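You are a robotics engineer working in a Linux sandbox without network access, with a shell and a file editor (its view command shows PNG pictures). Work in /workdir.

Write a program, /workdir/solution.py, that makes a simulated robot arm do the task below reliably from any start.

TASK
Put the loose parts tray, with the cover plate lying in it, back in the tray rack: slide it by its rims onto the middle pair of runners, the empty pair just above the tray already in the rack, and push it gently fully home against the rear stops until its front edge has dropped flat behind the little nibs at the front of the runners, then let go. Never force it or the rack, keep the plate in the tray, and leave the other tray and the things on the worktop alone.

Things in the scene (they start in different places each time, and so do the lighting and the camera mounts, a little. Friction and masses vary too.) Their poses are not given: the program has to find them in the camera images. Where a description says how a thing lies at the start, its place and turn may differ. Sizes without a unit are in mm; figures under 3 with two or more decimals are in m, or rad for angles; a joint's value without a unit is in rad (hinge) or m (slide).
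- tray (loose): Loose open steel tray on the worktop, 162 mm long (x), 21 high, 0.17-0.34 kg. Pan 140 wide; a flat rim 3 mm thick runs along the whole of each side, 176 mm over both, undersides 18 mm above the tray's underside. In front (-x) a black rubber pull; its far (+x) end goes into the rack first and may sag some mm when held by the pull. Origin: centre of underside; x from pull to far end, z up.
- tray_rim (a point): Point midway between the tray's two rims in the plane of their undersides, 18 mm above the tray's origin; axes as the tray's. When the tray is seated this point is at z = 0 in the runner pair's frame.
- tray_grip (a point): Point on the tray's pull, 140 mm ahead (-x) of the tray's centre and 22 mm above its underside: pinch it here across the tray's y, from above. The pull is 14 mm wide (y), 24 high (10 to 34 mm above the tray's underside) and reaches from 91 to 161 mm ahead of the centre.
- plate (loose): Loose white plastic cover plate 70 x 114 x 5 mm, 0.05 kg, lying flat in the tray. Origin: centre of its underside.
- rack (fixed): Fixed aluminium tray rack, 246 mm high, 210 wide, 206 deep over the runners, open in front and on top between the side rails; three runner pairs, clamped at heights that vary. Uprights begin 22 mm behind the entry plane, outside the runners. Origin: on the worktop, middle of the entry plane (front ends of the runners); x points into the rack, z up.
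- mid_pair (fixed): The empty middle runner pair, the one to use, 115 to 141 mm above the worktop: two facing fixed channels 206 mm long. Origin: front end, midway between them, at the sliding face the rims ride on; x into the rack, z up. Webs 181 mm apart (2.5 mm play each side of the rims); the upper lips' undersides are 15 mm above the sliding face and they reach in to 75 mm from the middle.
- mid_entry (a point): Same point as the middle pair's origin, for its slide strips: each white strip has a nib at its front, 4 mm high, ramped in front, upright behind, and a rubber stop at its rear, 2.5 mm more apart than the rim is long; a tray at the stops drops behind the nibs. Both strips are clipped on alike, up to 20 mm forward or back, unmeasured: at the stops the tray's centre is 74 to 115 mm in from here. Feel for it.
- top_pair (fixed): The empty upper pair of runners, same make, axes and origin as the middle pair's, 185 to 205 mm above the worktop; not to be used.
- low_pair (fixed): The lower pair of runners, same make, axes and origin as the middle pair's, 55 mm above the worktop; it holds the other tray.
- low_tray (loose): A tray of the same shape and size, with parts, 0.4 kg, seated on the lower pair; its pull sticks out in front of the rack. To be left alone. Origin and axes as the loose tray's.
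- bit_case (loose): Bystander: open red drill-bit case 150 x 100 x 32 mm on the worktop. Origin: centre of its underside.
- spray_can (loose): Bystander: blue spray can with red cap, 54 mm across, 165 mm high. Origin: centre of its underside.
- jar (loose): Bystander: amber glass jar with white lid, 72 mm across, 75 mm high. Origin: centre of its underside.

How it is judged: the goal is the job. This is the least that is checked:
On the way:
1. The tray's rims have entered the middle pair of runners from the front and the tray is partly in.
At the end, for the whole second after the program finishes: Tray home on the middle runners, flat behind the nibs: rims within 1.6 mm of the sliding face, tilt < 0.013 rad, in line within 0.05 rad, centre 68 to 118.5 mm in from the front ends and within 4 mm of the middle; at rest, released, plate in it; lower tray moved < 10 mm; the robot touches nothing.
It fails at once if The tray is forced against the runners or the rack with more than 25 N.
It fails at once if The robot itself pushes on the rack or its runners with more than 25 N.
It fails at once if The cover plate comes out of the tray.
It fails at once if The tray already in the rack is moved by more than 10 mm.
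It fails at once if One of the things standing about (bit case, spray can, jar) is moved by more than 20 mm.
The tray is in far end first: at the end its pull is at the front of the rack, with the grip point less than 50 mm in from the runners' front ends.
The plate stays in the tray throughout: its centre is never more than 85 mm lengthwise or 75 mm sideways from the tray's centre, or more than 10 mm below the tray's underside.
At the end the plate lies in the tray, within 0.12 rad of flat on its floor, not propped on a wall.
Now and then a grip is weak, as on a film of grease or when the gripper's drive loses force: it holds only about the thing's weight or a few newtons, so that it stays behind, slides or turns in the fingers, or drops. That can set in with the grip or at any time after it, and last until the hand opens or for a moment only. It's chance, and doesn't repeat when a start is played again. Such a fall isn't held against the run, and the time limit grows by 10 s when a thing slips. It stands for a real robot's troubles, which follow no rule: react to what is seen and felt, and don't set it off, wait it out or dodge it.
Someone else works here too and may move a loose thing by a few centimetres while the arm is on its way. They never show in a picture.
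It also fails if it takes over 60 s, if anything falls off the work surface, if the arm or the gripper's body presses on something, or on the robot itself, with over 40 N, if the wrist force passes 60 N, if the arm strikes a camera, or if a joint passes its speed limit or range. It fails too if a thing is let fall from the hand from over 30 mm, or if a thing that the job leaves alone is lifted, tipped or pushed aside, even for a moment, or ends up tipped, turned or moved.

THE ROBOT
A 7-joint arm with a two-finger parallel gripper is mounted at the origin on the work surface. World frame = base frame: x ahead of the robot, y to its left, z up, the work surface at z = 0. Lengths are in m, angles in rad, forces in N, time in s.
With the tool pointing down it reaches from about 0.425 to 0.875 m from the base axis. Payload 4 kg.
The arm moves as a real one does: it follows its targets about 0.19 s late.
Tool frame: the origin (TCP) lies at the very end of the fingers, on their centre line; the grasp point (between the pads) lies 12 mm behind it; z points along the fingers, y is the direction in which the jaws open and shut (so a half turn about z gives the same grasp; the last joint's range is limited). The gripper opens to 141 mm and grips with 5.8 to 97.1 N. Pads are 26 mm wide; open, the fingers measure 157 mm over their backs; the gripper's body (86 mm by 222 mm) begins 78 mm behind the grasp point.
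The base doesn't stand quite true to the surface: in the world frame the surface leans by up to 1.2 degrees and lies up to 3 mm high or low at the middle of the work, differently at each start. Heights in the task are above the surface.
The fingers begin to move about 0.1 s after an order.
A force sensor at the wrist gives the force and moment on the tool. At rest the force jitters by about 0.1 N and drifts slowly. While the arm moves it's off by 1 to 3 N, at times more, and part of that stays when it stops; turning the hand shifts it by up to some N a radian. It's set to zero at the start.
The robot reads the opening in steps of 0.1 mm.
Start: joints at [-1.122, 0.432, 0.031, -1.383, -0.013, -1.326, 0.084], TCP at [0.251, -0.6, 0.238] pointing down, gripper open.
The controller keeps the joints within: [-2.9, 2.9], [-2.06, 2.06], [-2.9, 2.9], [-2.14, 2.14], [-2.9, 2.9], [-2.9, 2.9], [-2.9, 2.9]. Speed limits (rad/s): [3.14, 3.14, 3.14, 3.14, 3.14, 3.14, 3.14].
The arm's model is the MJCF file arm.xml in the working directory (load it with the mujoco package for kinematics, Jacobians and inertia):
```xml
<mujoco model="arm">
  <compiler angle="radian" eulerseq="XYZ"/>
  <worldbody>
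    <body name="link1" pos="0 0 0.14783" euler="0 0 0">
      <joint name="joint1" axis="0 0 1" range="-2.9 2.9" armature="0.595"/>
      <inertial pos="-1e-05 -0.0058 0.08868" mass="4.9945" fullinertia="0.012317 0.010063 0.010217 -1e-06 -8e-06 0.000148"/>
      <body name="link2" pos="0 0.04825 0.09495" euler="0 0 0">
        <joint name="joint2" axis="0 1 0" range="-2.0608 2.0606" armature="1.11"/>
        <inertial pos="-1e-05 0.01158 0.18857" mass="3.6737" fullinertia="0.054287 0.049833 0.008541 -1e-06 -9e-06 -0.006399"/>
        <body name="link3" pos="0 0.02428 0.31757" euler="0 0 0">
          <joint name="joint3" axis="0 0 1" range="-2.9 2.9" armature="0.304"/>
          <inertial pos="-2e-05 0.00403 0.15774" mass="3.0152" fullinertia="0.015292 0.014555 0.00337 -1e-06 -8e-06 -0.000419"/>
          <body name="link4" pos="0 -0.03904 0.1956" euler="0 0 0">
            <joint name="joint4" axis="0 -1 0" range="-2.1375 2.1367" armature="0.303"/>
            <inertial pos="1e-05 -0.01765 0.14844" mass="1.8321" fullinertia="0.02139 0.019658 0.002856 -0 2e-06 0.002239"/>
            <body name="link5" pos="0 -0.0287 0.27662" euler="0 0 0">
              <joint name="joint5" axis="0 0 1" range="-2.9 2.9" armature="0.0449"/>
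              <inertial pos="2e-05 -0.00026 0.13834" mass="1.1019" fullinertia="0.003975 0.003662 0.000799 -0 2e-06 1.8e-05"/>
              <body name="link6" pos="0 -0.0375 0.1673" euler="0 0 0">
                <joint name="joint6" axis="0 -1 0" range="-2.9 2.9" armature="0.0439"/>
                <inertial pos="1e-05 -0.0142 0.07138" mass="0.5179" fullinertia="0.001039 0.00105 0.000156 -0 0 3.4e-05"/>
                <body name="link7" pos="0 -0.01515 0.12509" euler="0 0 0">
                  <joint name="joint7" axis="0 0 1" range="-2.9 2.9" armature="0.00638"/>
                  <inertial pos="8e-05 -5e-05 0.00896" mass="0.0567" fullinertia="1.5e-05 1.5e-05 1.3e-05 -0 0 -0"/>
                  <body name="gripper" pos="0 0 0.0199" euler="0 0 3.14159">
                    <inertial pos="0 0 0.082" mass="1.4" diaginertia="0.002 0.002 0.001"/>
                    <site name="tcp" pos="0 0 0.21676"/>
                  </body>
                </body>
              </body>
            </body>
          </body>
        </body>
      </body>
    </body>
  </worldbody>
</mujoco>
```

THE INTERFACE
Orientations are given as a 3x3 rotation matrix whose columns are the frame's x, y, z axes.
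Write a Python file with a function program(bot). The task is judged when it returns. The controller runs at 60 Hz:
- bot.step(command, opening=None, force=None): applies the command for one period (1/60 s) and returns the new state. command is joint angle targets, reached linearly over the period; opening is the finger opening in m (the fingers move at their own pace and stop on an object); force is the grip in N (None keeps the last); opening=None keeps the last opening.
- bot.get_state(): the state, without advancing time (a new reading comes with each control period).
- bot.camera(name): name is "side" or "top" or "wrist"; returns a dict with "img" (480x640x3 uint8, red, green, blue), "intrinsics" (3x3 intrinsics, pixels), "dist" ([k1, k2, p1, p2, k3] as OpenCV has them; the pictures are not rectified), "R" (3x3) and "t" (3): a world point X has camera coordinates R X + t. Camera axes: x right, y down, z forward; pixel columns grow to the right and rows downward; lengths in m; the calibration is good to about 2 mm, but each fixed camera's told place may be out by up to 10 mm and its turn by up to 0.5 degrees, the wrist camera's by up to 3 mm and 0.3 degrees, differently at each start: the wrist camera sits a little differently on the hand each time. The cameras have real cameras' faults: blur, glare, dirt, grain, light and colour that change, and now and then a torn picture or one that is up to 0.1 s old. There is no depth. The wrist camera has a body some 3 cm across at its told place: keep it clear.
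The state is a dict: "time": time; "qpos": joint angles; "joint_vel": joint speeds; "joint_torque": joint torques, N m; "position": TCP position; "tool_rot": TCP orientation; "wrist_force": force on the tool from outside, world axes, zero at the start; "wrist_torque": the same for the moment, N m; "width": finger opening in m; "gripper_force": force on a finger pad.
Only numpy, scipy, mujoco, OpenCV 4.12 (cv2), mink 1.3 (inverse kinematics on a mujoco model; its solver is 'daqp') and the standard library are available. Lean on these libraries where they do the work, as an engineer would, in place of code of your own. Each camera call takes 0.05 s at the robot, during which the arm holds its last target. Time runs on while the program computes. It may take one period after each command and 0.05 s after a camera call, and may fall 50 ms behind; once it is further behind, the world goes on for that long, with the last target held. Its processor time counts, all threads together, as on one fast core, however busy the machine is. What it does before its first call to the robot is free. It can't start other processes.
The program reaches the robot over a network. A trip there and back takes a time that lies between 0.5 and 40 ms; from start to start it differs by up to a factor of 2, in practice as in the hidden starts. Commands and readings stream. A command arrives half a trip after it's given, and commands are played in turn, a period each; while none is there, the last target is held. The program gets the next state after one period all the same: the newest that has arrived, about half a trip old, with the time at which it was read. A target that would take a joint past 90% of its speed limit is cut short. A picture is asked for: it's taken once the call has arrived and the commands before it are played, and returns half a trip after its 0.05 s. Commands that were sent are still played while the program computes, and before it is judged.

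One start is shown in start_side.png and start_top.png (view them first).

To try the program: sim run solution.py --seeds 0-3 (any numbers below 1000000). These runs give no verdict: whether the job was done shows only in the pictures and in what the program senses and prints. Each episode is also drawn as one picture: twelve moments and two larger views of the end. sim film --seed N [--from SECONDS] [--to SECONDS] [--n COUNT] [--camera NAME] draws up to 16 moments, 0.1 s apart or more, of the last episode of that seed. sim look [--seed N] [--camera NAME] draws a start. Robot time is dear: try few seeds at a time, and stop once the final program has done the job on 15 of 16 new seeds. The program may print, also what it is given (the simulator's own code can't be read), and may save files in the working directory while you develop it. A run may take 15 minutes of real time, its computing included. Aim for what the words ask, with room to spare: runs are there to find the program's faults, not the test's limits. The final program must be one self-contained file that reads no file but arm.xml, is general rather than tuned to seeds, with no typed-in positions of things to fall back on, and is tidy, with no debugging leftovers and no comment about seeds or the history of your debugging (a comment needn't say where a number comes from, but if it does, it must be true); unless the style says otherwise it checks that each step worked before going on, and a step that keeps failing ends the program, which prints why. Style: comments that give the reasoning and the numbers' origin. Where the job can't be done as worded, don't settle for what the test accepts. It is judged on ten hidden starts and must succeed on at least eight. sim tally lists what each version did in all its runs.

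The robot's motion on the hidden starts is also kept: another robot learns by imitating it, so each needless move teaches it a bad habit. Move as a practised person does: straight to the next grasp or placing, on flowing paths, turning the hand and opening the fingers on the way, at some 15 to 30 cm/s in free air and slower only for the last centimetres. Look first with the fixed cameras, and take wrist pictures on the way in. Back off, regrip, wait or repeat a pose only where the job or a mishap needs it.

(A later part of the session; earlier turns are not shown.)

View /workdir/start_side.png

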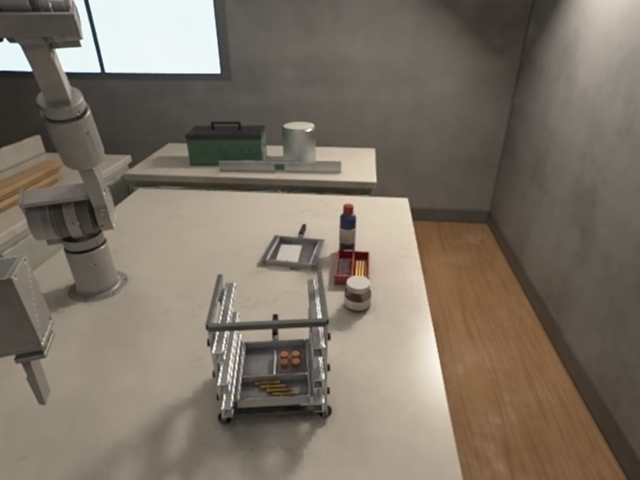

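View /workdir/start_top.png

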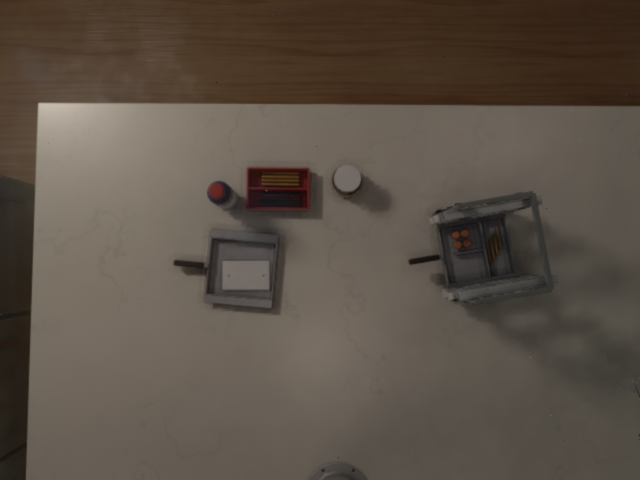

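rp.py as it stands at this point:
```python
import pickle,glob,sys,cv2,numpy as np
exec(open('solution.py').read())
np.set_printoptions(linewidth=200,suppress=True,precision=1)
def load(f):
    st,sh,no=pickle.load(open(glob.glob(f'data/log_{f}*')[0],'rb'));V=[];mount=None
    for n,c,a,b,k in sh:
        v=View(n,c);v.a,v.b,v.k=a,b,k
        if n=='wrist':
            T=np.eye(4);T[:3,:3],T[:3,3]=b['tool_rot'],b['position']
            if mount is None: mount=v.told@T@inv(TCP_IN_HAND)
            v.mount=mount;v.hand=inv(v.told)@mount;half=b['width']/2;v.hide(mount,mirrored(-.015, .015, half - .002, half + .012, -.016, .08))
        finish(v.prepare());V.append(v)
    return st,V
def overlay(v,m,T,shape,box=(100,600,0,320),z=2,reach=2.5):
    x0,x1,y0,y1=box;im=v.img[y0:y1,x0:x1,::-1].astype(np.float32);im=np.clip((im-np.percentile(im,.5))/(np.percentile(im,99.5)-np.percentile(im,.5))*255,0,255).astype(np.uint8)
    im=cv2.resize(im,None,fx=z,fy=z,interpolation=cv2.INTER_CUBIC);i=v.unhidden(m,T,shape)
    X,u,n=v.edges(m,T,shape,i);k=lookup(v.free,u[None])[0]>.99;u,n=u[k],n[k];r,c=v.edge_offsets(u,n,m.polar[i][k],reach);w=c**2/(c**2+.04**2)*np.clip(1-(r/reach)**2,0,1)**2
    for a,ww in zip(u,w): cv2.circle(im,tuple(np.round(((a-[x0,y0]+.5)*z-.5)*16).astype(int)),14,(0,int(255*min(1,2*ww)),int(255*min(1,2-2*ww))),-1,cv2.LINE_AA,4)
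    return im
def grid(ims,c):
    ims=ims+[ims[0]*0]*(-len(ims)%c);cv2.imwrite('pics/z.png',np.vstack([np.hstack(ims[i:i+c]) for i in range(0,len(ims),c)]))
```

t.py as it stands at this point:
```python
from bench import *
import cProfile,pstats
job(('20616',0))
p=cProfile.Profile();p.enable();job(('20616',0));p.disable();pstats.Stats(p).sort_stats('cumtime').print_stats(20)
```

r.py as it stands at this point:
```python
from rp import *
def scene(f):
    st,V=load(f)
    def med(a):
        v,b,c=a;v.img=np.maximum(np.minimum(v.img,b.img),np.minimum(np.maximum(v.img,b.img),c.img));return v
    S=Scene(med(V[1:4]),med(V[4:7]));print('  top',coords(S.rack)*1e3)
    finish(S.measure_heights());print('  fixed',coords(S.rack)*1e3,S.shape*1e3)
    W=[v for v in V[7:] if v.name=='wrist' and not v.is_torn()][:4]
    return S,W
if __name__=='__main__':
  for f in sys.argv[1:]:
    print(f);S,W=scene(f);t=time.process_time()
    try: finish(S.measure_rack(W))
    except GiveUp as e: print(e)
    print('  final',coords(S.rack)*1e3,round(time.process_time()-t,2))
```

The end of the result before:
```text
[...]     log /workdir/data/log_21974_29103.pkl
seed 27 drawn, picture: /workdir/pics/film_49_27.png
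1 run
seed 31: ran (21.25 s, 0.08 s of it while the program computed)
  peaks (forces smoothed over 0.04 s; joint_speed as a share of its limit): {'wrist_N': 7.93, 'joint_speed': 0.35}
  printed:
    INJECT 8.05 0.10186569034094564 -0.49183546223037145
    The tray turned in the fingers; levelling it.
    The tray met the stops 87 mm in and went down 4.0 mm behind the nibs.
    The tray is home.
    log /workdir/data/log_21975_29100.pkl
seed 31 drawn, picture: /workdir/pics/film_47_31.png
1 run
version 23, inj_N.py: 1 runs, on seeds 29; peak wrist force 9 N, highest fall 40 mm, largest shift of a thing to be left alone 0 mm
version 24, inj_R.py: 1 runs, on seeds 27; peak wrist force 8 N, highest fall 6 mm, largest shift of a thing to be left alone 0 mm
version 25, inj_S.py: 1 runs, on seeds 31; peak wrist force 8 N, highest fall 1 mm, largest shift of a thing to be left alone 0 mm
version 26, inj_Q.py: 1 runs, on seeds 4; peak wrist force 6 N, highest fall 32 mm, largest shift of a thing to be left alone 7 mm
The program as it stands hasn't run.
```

```bash
cd /workdir && cat > t.py <<'EOF'
from rp import *
np.set_printoptions(precision=1)
for f,a,b,L,k in (('21974',10.8,17,[610.,-163.1,107.5,-1638.7,13.4,11.],6),('21981',7.4,12,[688,-32,123.9,-1758.6,-3.9,-8.3],6)):
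  st,V=load(f);L=pose(*np.array(L)*MM);print(f)
  for q,o,f,s in st[::k]:
    if a<s['time']<b:
        T=np.eye(4);T[:3,:3],T[:3,3]=s['tool_rot'],s['position'];h=T@inv(TCP_IN_HAND)
        print(round(s['time'],2),o,round(s['gripper_force'],1),s['wrist_force']@L[:3,:3],round((s['wrist_torque']+np.cross([0,0,.082],s['wrist_force']))@h[:3,1]-1.39*h[2,0],2),coords(inv(L)@h)[[0,1,2,3,4]]*1e3)
EOF
OPENBLAS_NUM_THREADS=1 python t.py; sim film --seed 4 --from 7.4 --to 12 --n 12 --camera top
```

View /workdir/pics/film_48_4.png

```text
21974
10.82 0.0 89.8 [ 0.4 -0.8 -3.2] 0.72 [-228.6    0.6   30.9    1.  -319.1]
10.93 0.0 89.8 [ 0.8 -0.9 -3.1] 0.73 [-226.1    0.6   30.9    1.1 -319.1]
11.03 0.0 89.8 [ 0.3 -0.6 -3.5] 0.69 [-223.6    0.6   30.9    1.1 -319.1]
11.12 0.0 89.8 [ 0.1 -1.1 -3. ] 0.69 [-221.1    0.6   30.9    1.1 -319.1]
11.22 0.0 89.8 [ 0.4 -0.4 -3.3] 0.71 [-218.6    0.6   30.9    1.1 -319.1]
11.32 0.0 5.8 [ 0.9 -1.2 -1.4] 0.17 [-215.9    0.7   31.1    4.1 -319.9]
11.43 0.0 5.8 [ 0.2 -0.8 -1.2] 0.16 [-213.2    1.    31.5    0.4 -320.2]
11.53 0.0 5.8 [ 0.  -0.9 -1.2] 0.11 [-211.     0.9   31.5    0.8 -319.8]
11.62 0.0 5.8 [-3.6 -3.  -0.9] 0.57 [-210.2    0.7   31.2    4.8 -317.9]
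11.72 0.0 5.8 [-5.5 -2.5 -0.6] 0.89 [-209.8    0.6   31.     6.1 -316.2]
11.82 0.0 5.8 [-0.3 -0.5 -1.2] 0.21 [-210.     0.7   31.1    4.4 -317.8]
11.93 0.0 5.8 [ 0.9 -0.5 -1.9] 0.15 [-210.6   -0.3   31.3    1.5 -320. ]
12.03 0.0 5.8 [ 0.9 -0.  -1.9] 0.16 [-212.1   -0.7   31.2    1.  -320. ]
12.12 0.0 5.8 [ 1.3 -0.1 -1.7] 0.16 [-213.2   -0.9   31.2    0.9 -319.8]
12.22 0.0 5.8 [ 1.4 -0.4 -1.6] 0.15 [-214.    -1.1   31.1    0.9 -319.6]
12.32 0.0 5.8 [ 1.2 -0.2 -1.7] 0.16 [-214.4   -1.1   31.1    1.1 -319.4]
12.43 0.0 5.8 [ 0.5 -0.4 -1.6] 0.22 [-214.4   -1.1   31.1    1.  -319.3]
12.53 0.0 5.8 [ 0.2  0.  -1.3] 0.25 [-213.3   -1.2   31.1    2.3 -319.1]
12.62 0.0 5.8 [ 0.3 -0.4 -1.7] 0.19 [-211.    -1.6   31.     2.5 -318.9]
12.72 0.0 5.8 [-2.6  1.1 -1. ] 0.45 [-209.3   -1.2   31.     2.9 -317.2]
12.82 0.0 5.8 [-7.2 -0.5 -0.7] 1.12 [-209.1   -1.    31.2    4.3 -315. ]
12.93 0.0 5.8 [-0.9  0.9 -1. ] 0.42 [-209.3   -1.3   31.3    2.5 -316.6]
13.03 0.0 5.9 [ 1.1 -0.2 -2.1] 0.24 [-210.    -2.9   31.8    1.  -319.5]
13.12 0.0 5.8 [ 1.3 -0.1 -1.9] 0.28 [-210.8   -2.5   33.2   -0.8 -320.3]
13.22 0.0 5.8 [ 1.1 -0.2 -2.1] 0.26 [-212.    -1.6   34.4   -1.  -319.9]
13.32 0.0 5.8 [ 0.8 -0.3 -1.8] 0.21 [-212.8   -1.    35.3   -0.8 -319.6]
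13.43 0.0 5.8 [ 1.2 -0.5 -1.5] 0.3 [-213.2   -0.6   35.6   -0.9 -319.4]
13.53 0.0 5.8 [ 0.4 -0.8 -1.6] 0.26 [-213.2   -0.6   35.5    1.1 -319.4]
13.62 0.0 5.8 [ 0.1 -0.6 -1.6] 0.24 [-212.2   -0.4   35.5    2.9 -319.4]
13.72 0.0 5.8 [-0.1 -1.4 -1. ] 0.17 [-210.5    0.2   35.5    3.  -319. ]
13.82 0.0 5.8 [-2.6 -1.4 -0.9] 0.44 [-209.2    0.6   34.9    4.7 -317.4]
13.93 0.0 5.8 [-6.7 -1.7 -1.2] 1.05 [-208.9    0.2   33.6    6.3 -314.8]
14.03 0.0 5.8 [ 0.1  0.3 -1.6] 0.25 [-209.     0.1   33.7    4.6 -316.1]
14.12 0.0 5.8 [ 0.8  0.  -1.8] 0.19 [-209.9   -0.8   34.     1.4 -318.3]
14.22 0.0 5.8 [ 1.4 -0.  -1.6] 0.09 [-211.1   -1.    32.9    0.2 -319.6]
14.32 0.0 5.8 [ 0.9  0.  -1. ] -0.09 [-211.8   -1.    31.4   -0.8 -320.6]
14.43 0.0 5.8 [ 1.2 -0.2 -1.1] -0.06 [-212.9   -0.4   30.    -0.8 -319.8]
14.53 0.0 5.8 [ 1.2 -0.7 -1.2] -0.01 [-213.6    0.2   29.1   -0.3 -319. ]
14.62 0.0 5.8 [ 0.8 -0.2 -0.9] -0.02 [-213.8    0.6   28.7   -0.3 -318.1]
14.72 0.0 5.8 [-0.3 -0.6 -0.6] 0.1 [-213.3    0.4   27.8    2.2 -317.5]
14.82 0.0 5.8 [-0.2 -0.7 -0.8] 0.09 [-210.7    0.    26.9    3.1 -318. ]
14.93 0.0 5.8 [-5.5 -2.2 -0.9] 0.72 [-209.4   -0.4   25.9    4.8 -317.2]
15.03 0.0 5.8 [-5.9 -2.4 -0.8] 0.99 [-209.2   -0.4   25.5    5.7 -316.4]
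15.12 0.0 5.8 [ 0.6 -0.3 -1.4] 0.28 [-209.4   -0.9   25.8    2.8 -319. ]
15.22 0.0 5.9 [ 1.1  0.2 -1.5] 0.19 [-210.    -2.3   26.1    1.3 -321.4]
15.32 0.0 5.9 [ 1.2 -0.1 -2.3] 0.25 [-210.9   -3.1   26.3    0.9 -322.4]
15.43 0.0 5.8 [ 0.8  0.3 -1.8] 0.23 [-211.7   -3.5   27.7    0.4 -322.4]
15.53 0.0 5.8 [ 1.  -0.7 -2.1] 0.25 [-212.3   -3.6   29.2    0.2 -322. ]
15.62 0.0 5.8 [ 0.9 -0.5 -2.5] 0.27 [-212.7   -3.5   30.3    0.  -321.1]
15.72 0.0 5.8 [ 0.6 -0.  -1.5] 0.28 [-212.8   -3.4   31.3    0.8 -319.9]
15.82 0.0 5.8 [-0.3 -0.3 -1.2] 0.31 [-211.9   -3.3   32.     1.8 -318.9]
15.93 0.0 5.8 [-1.  -0.5 -2. ] 0.61 [-209.9   -3.5   31.7    2.5 -317.9]
16.02 0.0 5.8 [-5.4  1.8 -1.1] 0.91 [-209.5   -2.9   31.5    4.  -314.8]
16.12 0.0 5.8 [-3.4  1.  -1.5] 0.77 [-209.5   -2.8   31.5    3.7 -314.3]
16.23 0.0 5.9 [-0.1 -0.4 -1.5] 0.3 [-210.3   -4.5   31.8    1.2 -317.1]
16.32 0.0 5.9 [ 1.7 -0.2 -1.9] 0.24 [-211.    -5.2   32.9   -0.7 -319.1]
16.43 0.0 5.8 [ 0.9 -0.5 -2. ] 0.27 [-212.2   -4.3   34.4   -1.8 -318.9]
16.52 0.0 5.8 [ 1.  -1.  -1.8] 0.23 [-213.1   -3.5   35.    -1.5 -319. ]
16.62 0.0 5.7 [ 1.1 -0.7 -1.6] 0.25 [-213.7   -3.    35.    -1.2 -319.1]
16.73 0.0 5.7 [ 1.  -0.6 -1.6] 0.22 [-213.8   -2.8   35.    -0.1 -319.2]
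16.82 0.0 5.7 [ 0.1 -0.4 -1.4] 0.29 [-213.6   -2.8   35.     2.5 -319. ]
16.93 0.0 5.7 [ 0.5 -0.7 -1.4] 0.25 [-212.1   -2.6   35.     3.6 -319.1]
21981
7.49 0.0 90.0 [-0.6 -0.7 -3.4] 0.62 [-214.3 -227.   -69.3  178.3 -320.9]
7.59 0.0 90.0 [-0.3 -1.6 -2.5] 0.62 [-216.  -224.4  -50.5  175.6 -321.5]
7.69 0.0 90.0 [-1.2 -0.5 -2.1] 0.53 [-218.1 -218.9  -32.6  170.5 -322.3]
7.79 0.0 5.8 [-0.2  0.2 -1.5] 0.08 [-220.8 -209.8  -16.8  163.9 -324.1]
7.89 0.0 5.8 [-6.6 -0.5 -2.3] 0.37 [-225.8 -195.5   -1.4  151.2 -320.7]
7.99 0.0 5.8 [-2.7  0.7 -1.3] 0.07 [-229.7 -183.     7.6  149.7 -319.5]
8.15 0.0 5.8 [ 1.1  1.1 -1.5] 0.07 [-228.1 -175.1   11.2  134.2 -321.4]
8.25 0.0 5.8 [-1.1 -0.1 -1.3] 0.05 [-230.2 -175.    11.1  137.2 -321.3]
8.35 0.0 5.8 [-0.9 -0.5 -1.6] -0.0 [-231.8 -175.3   11.   139.2 -321.4]
8.45 0.0 5.8 [-0.8 -0.5 -1.5] -0.04 [-233.1 -175.7   10.9  140.9 -321.5]
8.55 0.0 5.8 [-0.7 -0.1 -1.5] -0.05 [-234.  -176.1   10.8  142.6 -321.5]
8.65 0.0 5.8 [-0.3 -0.9 -0.7] -0.07 [-234.8 -176.5   10.4  143.7 -320.6]
8.75 0.0 5.8 [-1.7 -0.4  0.2] -0.08 [-236.5 -175.4    6.   143.  -315.7]
8.85 0.0 5.8 [-2.  -0.5 -0.5] -0.1 [-236.3 -175.9   -4.9  149.9 -313.8]
8.95 0.0 5.8 [-1.9  0.4 -0.6] -0.09 [-234.9 -176.3  -17.6  146.  -313.6]
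9.05 0.0 5.8 [-1.3 -1.3 -0.4] -0.04 [-234.2 -176.7  -29.7  143.4 -312.9]
9.15 0.0 5.8 [-1.5 -0.2 -0.2] -0.03 [-233.7 -176.5  -40.4  142.4 -313.3]
9.25 0.0 5.8 [-1.  -0.  -1.2] -0.01 [-233.4 -176.3  -49.8  141.9 -313.6]
9.35 0.0 5.8 [-1.3 -0.6 -0.3] -0.04 [-233.4 -176.1  -58.   141.6 -313.6]
9.45 0.0 5.8 [-1.2  0.  -0.6] -0.02 [-233.3 -176.   -65.2  141.5 -313.7]
9.55 0.0 5.8 [-1.4  0.2 -0.4] -0.03 [-233.3 -175.9  -71.4  141.4 -313.7]
9.65 0.0 5.8 [-1.1 -0.  -0.5] -0.01 [-233.3 -175.9  -76.9  141.3 -313.7]
9.75 0.0 5.8 [-1.3 -0.3 -0.8] -0.03 [-233.3 -175.9  -81.3  141.4 -313.8]
9.85 0.0 5.8 [-0.8 -0.3 -1. ] 0.02 [-233.3 -175.9  -83.6  141.3 -313.8]
9.95 0.046 90.0 [-0.9 -0.5  0.3] -0.35 [-233.1 -175.8  -84.2  141.  -314.5]
10.05 0.046 0.0 [-0.9 -0.9  0.3] -0.06 [-233.3 -175.4  -84.5  140.9 -313.7]
10.2 0.046 0.0 [-1.3 -0.5  0.2] -0.07 [-233.3 -175.4  -84.7  140.8 -313.7]
10.3 0.046 0.0 [-1.  -0.6  0.1] -0.07 [-233.2 -175.5  -84.8  140.9 -313.9]
10.4 0.046 0.0 [-1.3 -0.6  0.4] -0.1 [-233.1 -175.6  -84.9  140.9 -314. ]
10.5 0.046 0.0 [-0.5 -0.6  0.6] -0.05 [-233.2 -175.5  -85.7  139.9 -314.2]
10.6 0.046 0.0 [-0.7 -0.2  0.1] -0.05 [-233.7 -175.9  -89.5  136.8 -315.3]
10.7 0.046 0.0 [-0.9 -0.1 -0.3] -0.04 [-234.2 -176.5  -94.7  133.3 -317. ]
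10.8 0.046 0.0 [-0.5 -0.1 -0.1] -0.01 [-234.8 -176.7  -97.6  130.7 -317.5]
10.9 0.046 0.0 [-1.2 -0.8  0.3] -0.07 [-235.8 -176.3  -98.3  128.9 -316.2]
11.0 0.0 0.0 [-1.2 -0.   0. ] -0.06 [-236.5 -175.9  -98.4  127.9 -315.3]
11.1 0.0 0.0 [-1.1 -0.5  0.2] -0.06 [-236.8 -175.7  -98.4  127.4 -314.8]
11.2 0.0 0.0 [-1.  -0.3 -0.1] -0.05 [-237.  -175.7  -98.4  127.2 -314.5]
11.3 0.0 0.0 [-1.  -0.7  0.3] -0.07 [-237.  -175.6  -98.4  127.1 -314.4]
11.4 0.0 89.9 [-0.9 -0.8  1.2] -0.17 [-237.1 -175.7  -98.4  126.9 -314.1]
11.5 0.0 89.9 [-0.5 -0.5  0.4] -0.15 [-237.2 -175.7  -98.4  127.  -314. ]
11.6 0.0 89.9 [-0.9  0.1 -4.3] 0.55 [-237.3 -176.1  -97.5  127.2 -314.9]
11.7 0.0 89.9 [-1.1 -0.7 -5.3] 0.64 [-237.2 -177.1  -90.5  123.6 -316.8]
11.8 0.0 89.9 [-0.9  0.2 -4.3] 0.67 [-237.5 -176.4  -76.2  123.5 -318.2]
11.9 0.0 89.9 [-0.1 -1.5 -3.1] 0.69 [-238.9 -174.9  -57.2  123.  -318.9]
picture: /workdir/pics/part_2_4.png
```

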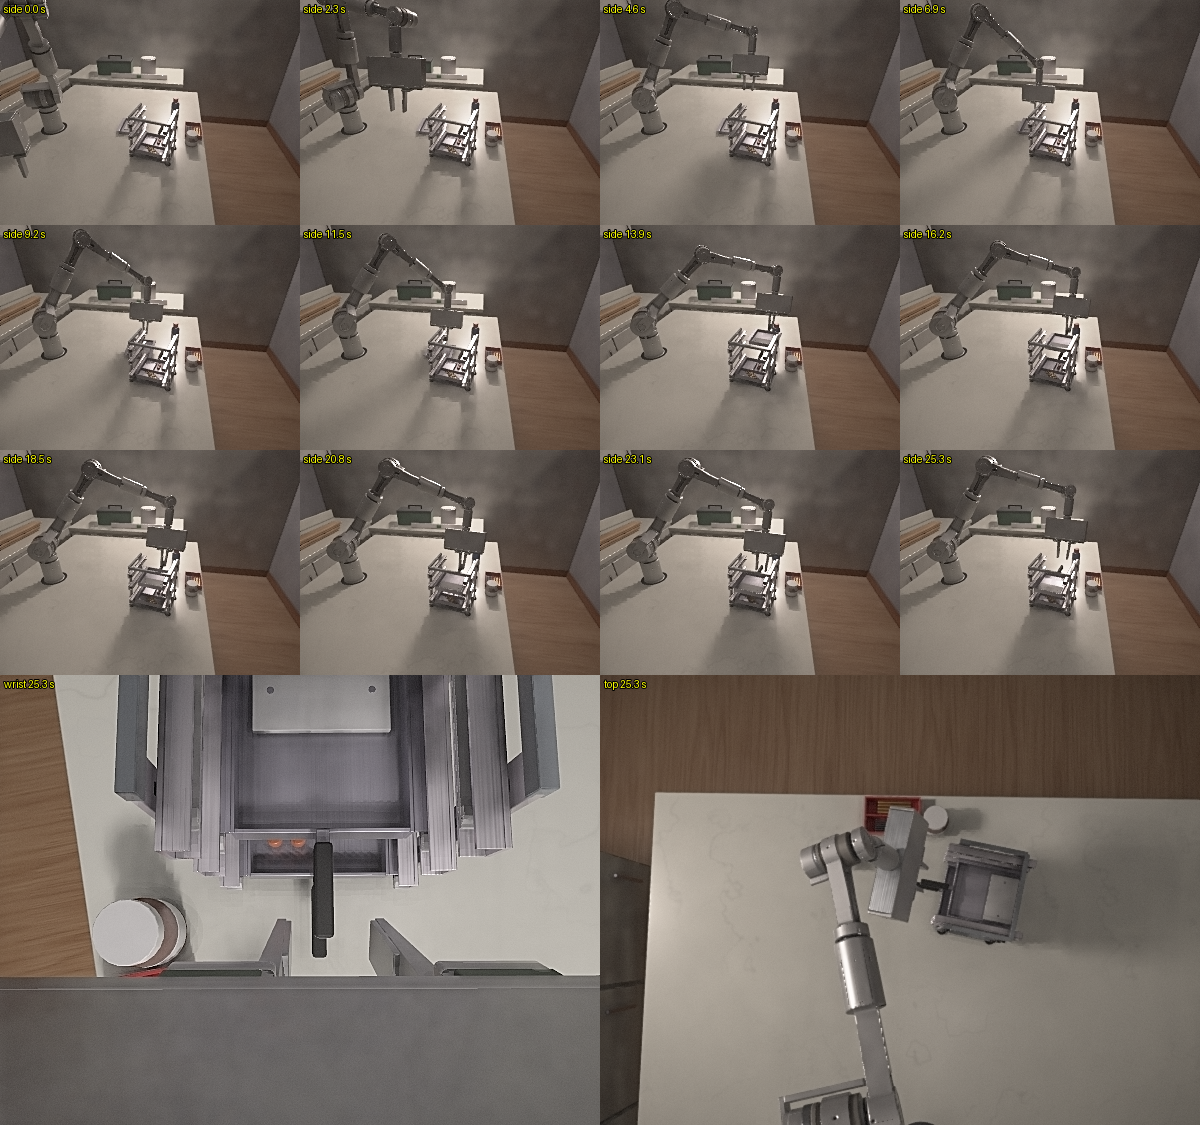

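```bash
cd /workdir && sim film --seed 4 --from 7.6 --to 14.4 --n 16 --camera wrist; cat > t.py <<'EOF'
from rp import *
np.set_printoptions(precision=1)
st,V=load('21981');L=pose(*np.array([688,-32,123.9,-1758.6,-3.9,-8.3])*MM)
for q,o,f,s in st[::6]:
    if 11.6<s['time']<16:
        T=np.eye(4);T[:3,:3],T[:3,3]=s['tool_rot'],s['position'];h=T@inv(TCP_IN_HAND)
        print(round(s['time'],2),s['wrist_force']@L[:3,:3],coords(inv(L)@h)[[0,1,2,3,4]]*1e3)
EOF
OPENBLAS_NUM_THREADS=1 python t.py
```

View /workdir/pics/part_3_4.png

View /workdir/pics/part_2_4.png

```text
picture: /workdir/pics/part_3_4.png
11.7 [-1.1 -0.7 -5.3] [-237.2 -177.1  -90.5  123.6 -316.8]
11.8 [-0.9  0.2 -4.3] [-237.5 -176.4  -76.2  123.5 -318.2]
11.9 [-0.1 -1.5 -3.1] [-238.9 -174.9  -57.2  123.  -318.9]
12.0 [-0.1 -0.2 -2.6] [-240.9 -171.   -37.5  120.9 -319.3]
12.1 [-0.4 -1.2 -2.5] [-243.2 -164.   -20.3  116.2 -319.9]
12.25 [-2.8  1.2 -2.4] [-249.6 -145.3    3.3  103.2 -316.3]
12.35 [-0.5 -0.9 -2.3] [-253.3 -132.3   12.5   99.8 -316.5]
12.45 [-0.7 -0.9 -3.2] [-259.1 -115.    19.4   82.2 -315.9]
12.55 [-0.8 -0.2 -3.5] [-265.4  -94.1   24.9   66.3 -314.4]
12.65 [-2.   0.3 -3. ] [-271.3  -71.6   28.9   49.6 -313.3]
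12.75 [-1.5 -1.  -2.6] [-275.3  -49.3   31.6   33.7 -313.1]
12.85 [-1.7 -0.1 -3.2] [-276.8  -30.4   32.9   21.4 -312.9]
12.95 [-1.3  0.2 -3.1] [-275.1  -16.    33.1   16.6 -312.6]
13.11 [ 0.   0.7 -3.1] [-266.    -3.2   32.1    3.4 -315.1]
13.21 [-1.5 -0.7 -3.9] [-263.2   -1.5   31.7    2.8 -318.2]
13.31 [-2.  -0.5 -1.6] [-261.6   -0.5   32.1    2.1 -318.7]
13.41 [-1.7 -0.2 -3.3] [-259.9   -1.    29.3    7.4 -320.3]
13.51 [-2.1 -1.  -3.3] [-258.5   -2.6   27.2   10.8 -321.5]
13.61 [-1.7 -0.4 -3.9] [-254.5   -2.1   27.5    8.8 -321.5]
13.71 [-1.4 -0.5 -3.2] [-249.5   -0.9   28.7    5.4 -321.7]
13.81 [-0.9 -0.  -3.5] [-245.4   -0.1   29.5    2.9 -321. ]
13.91 [-1.3 -0.2 -3.5] [-241.8    0.4   29.9    1.2 -320.5]
14.01 [-1.6 -0.4 -2.7] [-238.7    0.7   30.1    0.3 -320.3]
14.11 [-1.6 -0.  -3.7] [-236.     0.7   30.2    0.  -320.1]
14.21 [-1.3 -0.3 -3. ] [-233.8    0.6   30.3    0.5 -320.1]
14.31 [-1.7 -0.6 -3.5] [-232.1    0.2   30.3    1.6 -320. ]
14.41 [-1.4  0.1 -3.3] [-230.5   -0.2   30.3    2.9 -320. ]
14.51 [-1.  -0.1 -2.9] [-229.    -0.7   30.3    4.4 -319.9]
14.61 [-1.1 -0.1 -2.9] [-227.6   -1.3   30.2    6.  -319.9]
14.71 [-1.4 -0.5 -3.4] [-226.4   -1.9   30.2    7.7 -319.8]
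14.81 [-1.  -0.5 -3. ] [-223.9   -1.8   30.1    6.7 -319.2]
14.91 [-0.9 -0.  -4. ] [-219.8   -1.2   30.2    4.6 -319.4]
15.01 [-0.9 -0.4 -3.3] [-216.3   -0.8   30.1    3.2 -319.1]
15.11 [-1.2 -0.4 -3.6] [-213.3   -0.5   30.     2.4 -318.8]
15.21 [-1.3  0.1 -3.4] [-210.6   -0.5   30.     2.1 -318.7]
15.31 [-1.4  0.1 -3.7] [-208.1   -0.4   30.1    2.5 -319.2]
15.41 [-1.2 -0.4 -3. ] [-205.7   -0.4   30.2    2.8 -319.5]
15.51 [-1.2 -0.3 -3.7] [-203.4   -0.4   30.2    3.2 -319.7]
15.61 [-1.5 -0.4 -3.2] [-201.1   -0.5   30.2    3.6 -319.8]
15.71 [-0.9 -0.5 -3.2] [-198.8   -0.6   30.2    4.1 -319.9]
15.81 [-1.2 -0.8 -3.1] [-196.4   -0.6   30.2    4.1 -319.8]
15.91 [-1.3 -0.3 -3.5] [-193.6   -0.5   30.2    3.8 -319.9]
```

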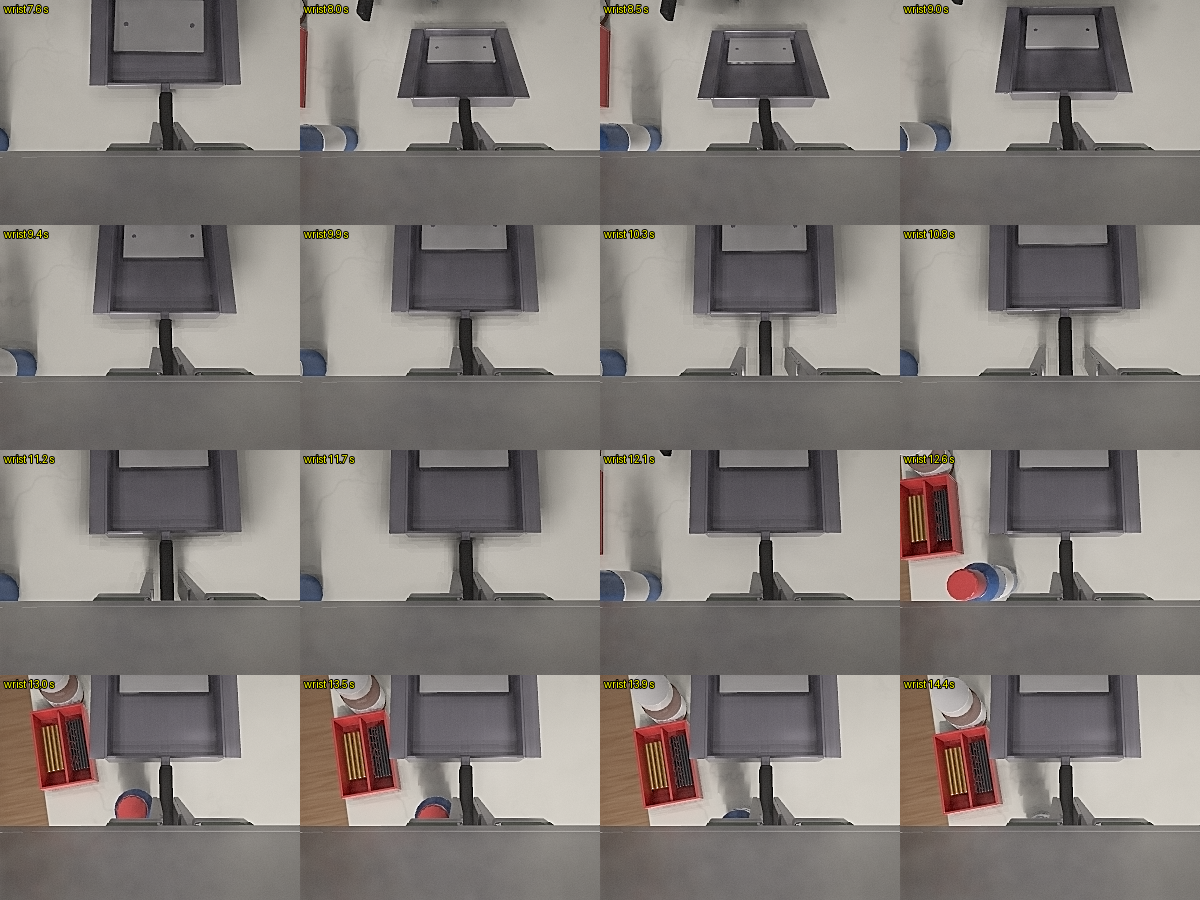

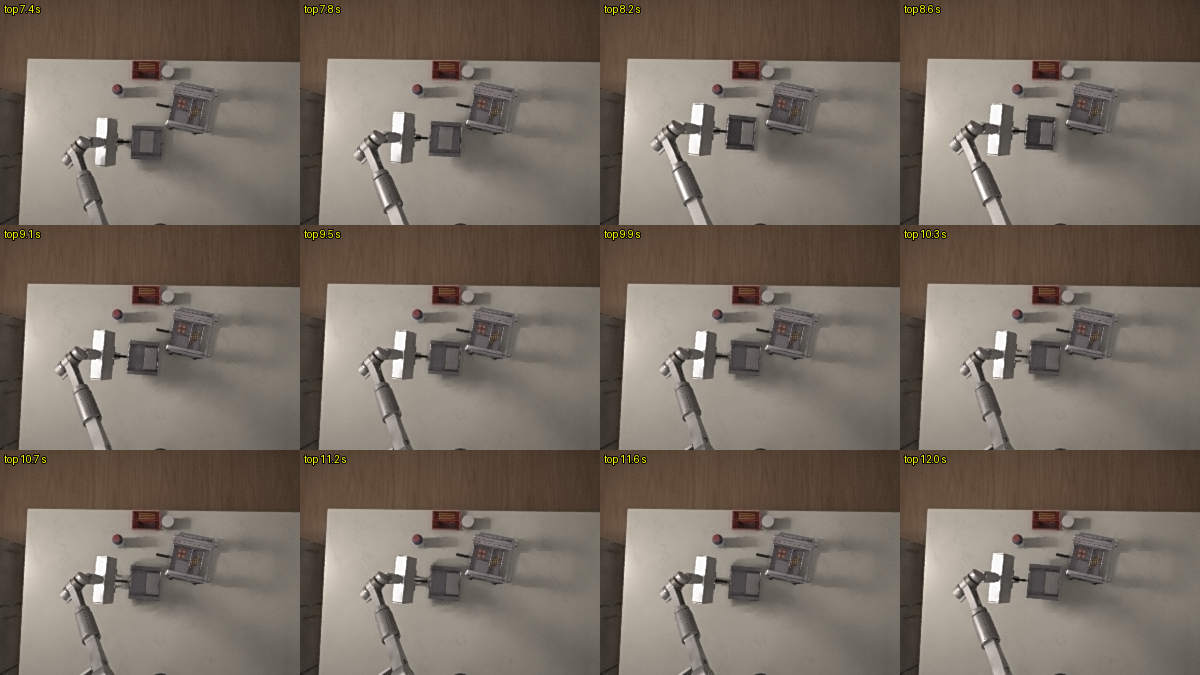

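```bash
cd /workdir && cat > t.py <<'EOF'
from r import *
np.set_printoptions(precision=1)
for f in ('21981','20211'):
    S,W=scene(f);finish(S.locate_rack(W));finish(S.measure_rack());st,V=load(f)
    print('can in rack',moved(inv(S.rack),S.things[0,:3])*1e3,S.shape*1e3);H=inv(grip_pose(-.141,z=.025)@pose(pitch=-SAG))
    for q,o,ff,s in st[::6]:
        T=np.eye(4);T[:3,:3],T[:3,3]=s['tool_rot'],s['position'];h=T@inv(TCP_IN_HAND);c=coords(inv(S.lane)@h)
        a,b=gaps([h],HAND_BOXES,S.things)[0],gaps([h@H],TRAY_BOXES,S.things)[0]
        if min(a,b if s['width']<.02 else 1)<.025 and c[0]<-.2: print(round(s['time'],2),round(a*1e3),round(b*1e3),c*1e3,s['wrist_force']@S.lane[:3,:3])
EOF
OPENBLAS_NUM_THREADS=1 python t.py; sim film --seed 4 --from 12.6 --to 14.1 --n 16 --camera side
```

View /workdir/pics/part_4_4.png

```text
  top [  673.4   -28.4     0.  -1785.3     0.      0. ]
  fixed [  680.4   -32.4    -1.7 -1765.6    -5.9    -7.5] [138.4 204.3  94.2   0.2]
can in rack [-268.4   38.2   27. ] [139.2 204.5  95.8  -0.4]
12.85 18 26 [-276.8  -30.3   32.7   21.2 -313.3    2.9] [-1.7 -0.1 -3.2]
12.95 4 27 [-275.1  -15.9   32.9   16.3 -313.     0.4] [-1.3  0.2 -3.1]
13.11 -9 16 [-266.    -3.1   32.     3.2 -315.5   -0.7] [ 0.   0.7 -3.1]
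13.21 -10 15 [-263.2   -1.4   31.5    2.6 -318.5   -1.1] [-1.5 -0.7 -3.9]
13.31 -11 14 [-261.6   -0.4   31.9    1.9 -319.     0.7] [-2.  -0.5 -1.6]
13.41 -11 13 [-260.    -0.9   29.2    7.2 -320.7   -1.6] [-1.7 -0.2 -3.3]
13.51 -9 13 [-258.5   -2.5   27.    10.6 -321.8   -4.6] [-2.1 -1.  -3.3]
13.61 -10 13 [-254.5   -2.1   27.3    8.6 -321.8   -4.1] [-1.7 -0.4 -3.9]
13.71 -10 12 [-249.5   -0.8   28.6    5.1 -322.1   -2.2] [-1.4 -0.5 -3.2]
13.81 -8 12 [-245.4   -0.    29.3    2.6 -321.4   -1.5] [-0.9 -0.  -3.5]
13.91 -5 13 [-241.8    0.5   29.7    1.  -320.9   -1.1] [-1.3 -0.2 -3.5]
14.01 -2 13 [-238.7    0.8   30.     0.1 -320.6   -1. ] [-1.6 -0.4 -2.7]
14.11 0 14 [-236.     0.8   30.1   -0.2 -320.5   -0.9] [-1.6 -0.  -3.7]
14.21 2 15 [-233.8    0.7   30.1    0.3 -320.4   -0.9] [-1.3 -0.3 -3. ]
14.31 4 16 [-232.1    0.3   30.1    1.4 -320.3   -0.9] [-1.7 -0.6 -3.5]
14.41 5 17 [-230.5   -0.1   30.1    2.7 -320.3   -0.9] [-1.4  0.1 -3.3]
14.51 7 18 [-229.1   -0.6   30.1    4.2 -320.3   -0.9] [-1.  -0.1 -2.9]
14.61 8 19 [-227.7   -1.2   30.1    5.8 -320.2   -1. ] [-1.1 -0.1 -2.9]
14.71 10 20 [-226.4   -1.8   30.     7.5 -320.1   -1.1] [-1.4 -0.5 -3.4]
14.81 12 21 [-223.9   -1.7   30.     6.5 -319.6   -1. ] [-1.  -0.5 -3. ]
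14.91 16 22 [-219.8   -1.1   30.     4.4 -319.8   -1.2] [-0.9 -0.  -4. ]
15.01 19 24 [-216.3   -0.7   29.9    3.  -319.5   -1.4] [-0.9 -0.4 -3.3]
15.11 22 26 [-213.3   -0.5   29.9    2.2 -319.2   -1.7] [-1.2 -0.4 -3.6]
15.21 24 28 [-210.6   -0.4   29.9    1.9 -319.1   -1.8] [-1.3  0.1 -3.4]
  top [  673.4   -28.4     0.  -1785.3     0.      0. ]
  fixed [  680.4   -32.4    -1.7 -1765.6    -5.9    -7.5] [138.4 204.3  94.2   0.2]
can in rack [-268.3   38.3   27. ] [139.2 204.5  95.9  -0.4]
9.07 21 32 [-270.   -33.    34.6   28.3 -313.3    3. ] [-2.   0.2 -2.7]
9.17 6 30 [-269.1  -17.5   34.8   21.1 -311.8    0.9] [-1.3 -0.1 -2. ]
9.38 -9 16 [-261.8   -2.3   33.9    5.5 -311.    -1.4] [-0.8 -0.7 -2.3]
9.47 -10 15 [-261.9   -1.7   33.2    6.8 -310.1   -2.7] [-1.5 -0.1 -3.1]
9.57 -10 15 [-261.3   -1.4   33.6    7.1 -310.6   -1.6] [-1.  -0.5 -2. ]
9.68 -10 15 [-260.8   -2.    31.5   12.4 -311.6   -2.5] [-1.3  0.  -2.5]
9.78 -9 14 [-257.1   -2.3   29.2   11.6 -312.4   -5.2] [-1.2 -0.5 -3.7]
9.88 -10 14 [-251.9   -1.1   30.2    9.3 -313.1   -4.2] [-1.  -1.2 -3.1]
9.97 -9 13 [-248.3   -0.    31.3    6.  -312.5   -2.5] [-1.  -0.2 -2.9]
10.07 -8 13 [-245.7    0.7   32.     3.6 -311.9   -1.6] [-1.1 -0.6 -3.3]
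10.18 -6 12 [-243.7    1.2   32.4    1.8 -311.4   -1.1] [-1.1 -0.3 -3. ]
10.28 -4 13 [-242.     1.3   32.5    1.1 -311.5   -0.5] [-1.3 -0.8 -3.3]
10.38 -3 13 [-240.4    1.1   32.6    1.4 -311.9    0.2] [-1.2 -0.5 -3.4]
10.47 -2 14 [-239.     0.6   32.7    2.5 -312.1    0.9] [-1.2 -0.6 -3.1]
10.57 0 15 [-237.8    0.    32.8    4.1 -312.4    1.3] [-1.4 -0.4 -3.2]
10.68 1 16 [-236.7   -0.7   32.8    6.  -312.5    1.6] [-1.2 -0.  -3.2]
10.78 2 17 [-235.7   -1.4   32.8    8.2 -312.6    1.7] [-0.9 -0.4 -3.4]
10.88 3 18 [-234.8   -2.2   32.7   10.5 -312.4    1.6] [-1.8 -0.8 -3.1]
10.97 6 19 [-231.4   -1.8   32.6    8.3 -312.1    1.6] [-1.6 -0.1 -3.3]
11.07 10 20 [-227.1   -0.9   32.7    5.8 -312.3    1.6] [-1.5 -0.3 -3. ]
11.18 13 22 [-223.3   -0.4   32.7    4.  -312.1    1.4] [-1.2 -0.2 -3.1]
11.28 16 23 [-220.1   -0.1   32.6    2.8 -311.8    1.2] [-1.3 -0.6 -2.9]
11.38 19 25 [-217.3    0.1   32.6    2.3 -311.5    1. ] [-1.6 -1.  -3.2]
11.47 21 26 [-214.8    0.1   32.6    2.4 -311.6    1.1] [-1.6 -0.  -3.4]
11.57 23 28 [-212.6   -0.    32.7    3.2 -311.9    1.4] [-1.2 -0.5 -3.9]
11.68 25 29 [-210.6   -0.2   32.7    4.  -312.2    1.6] [-1.3  0.  -3.5]
picture: /workdir/pics/part_4_4.png
```

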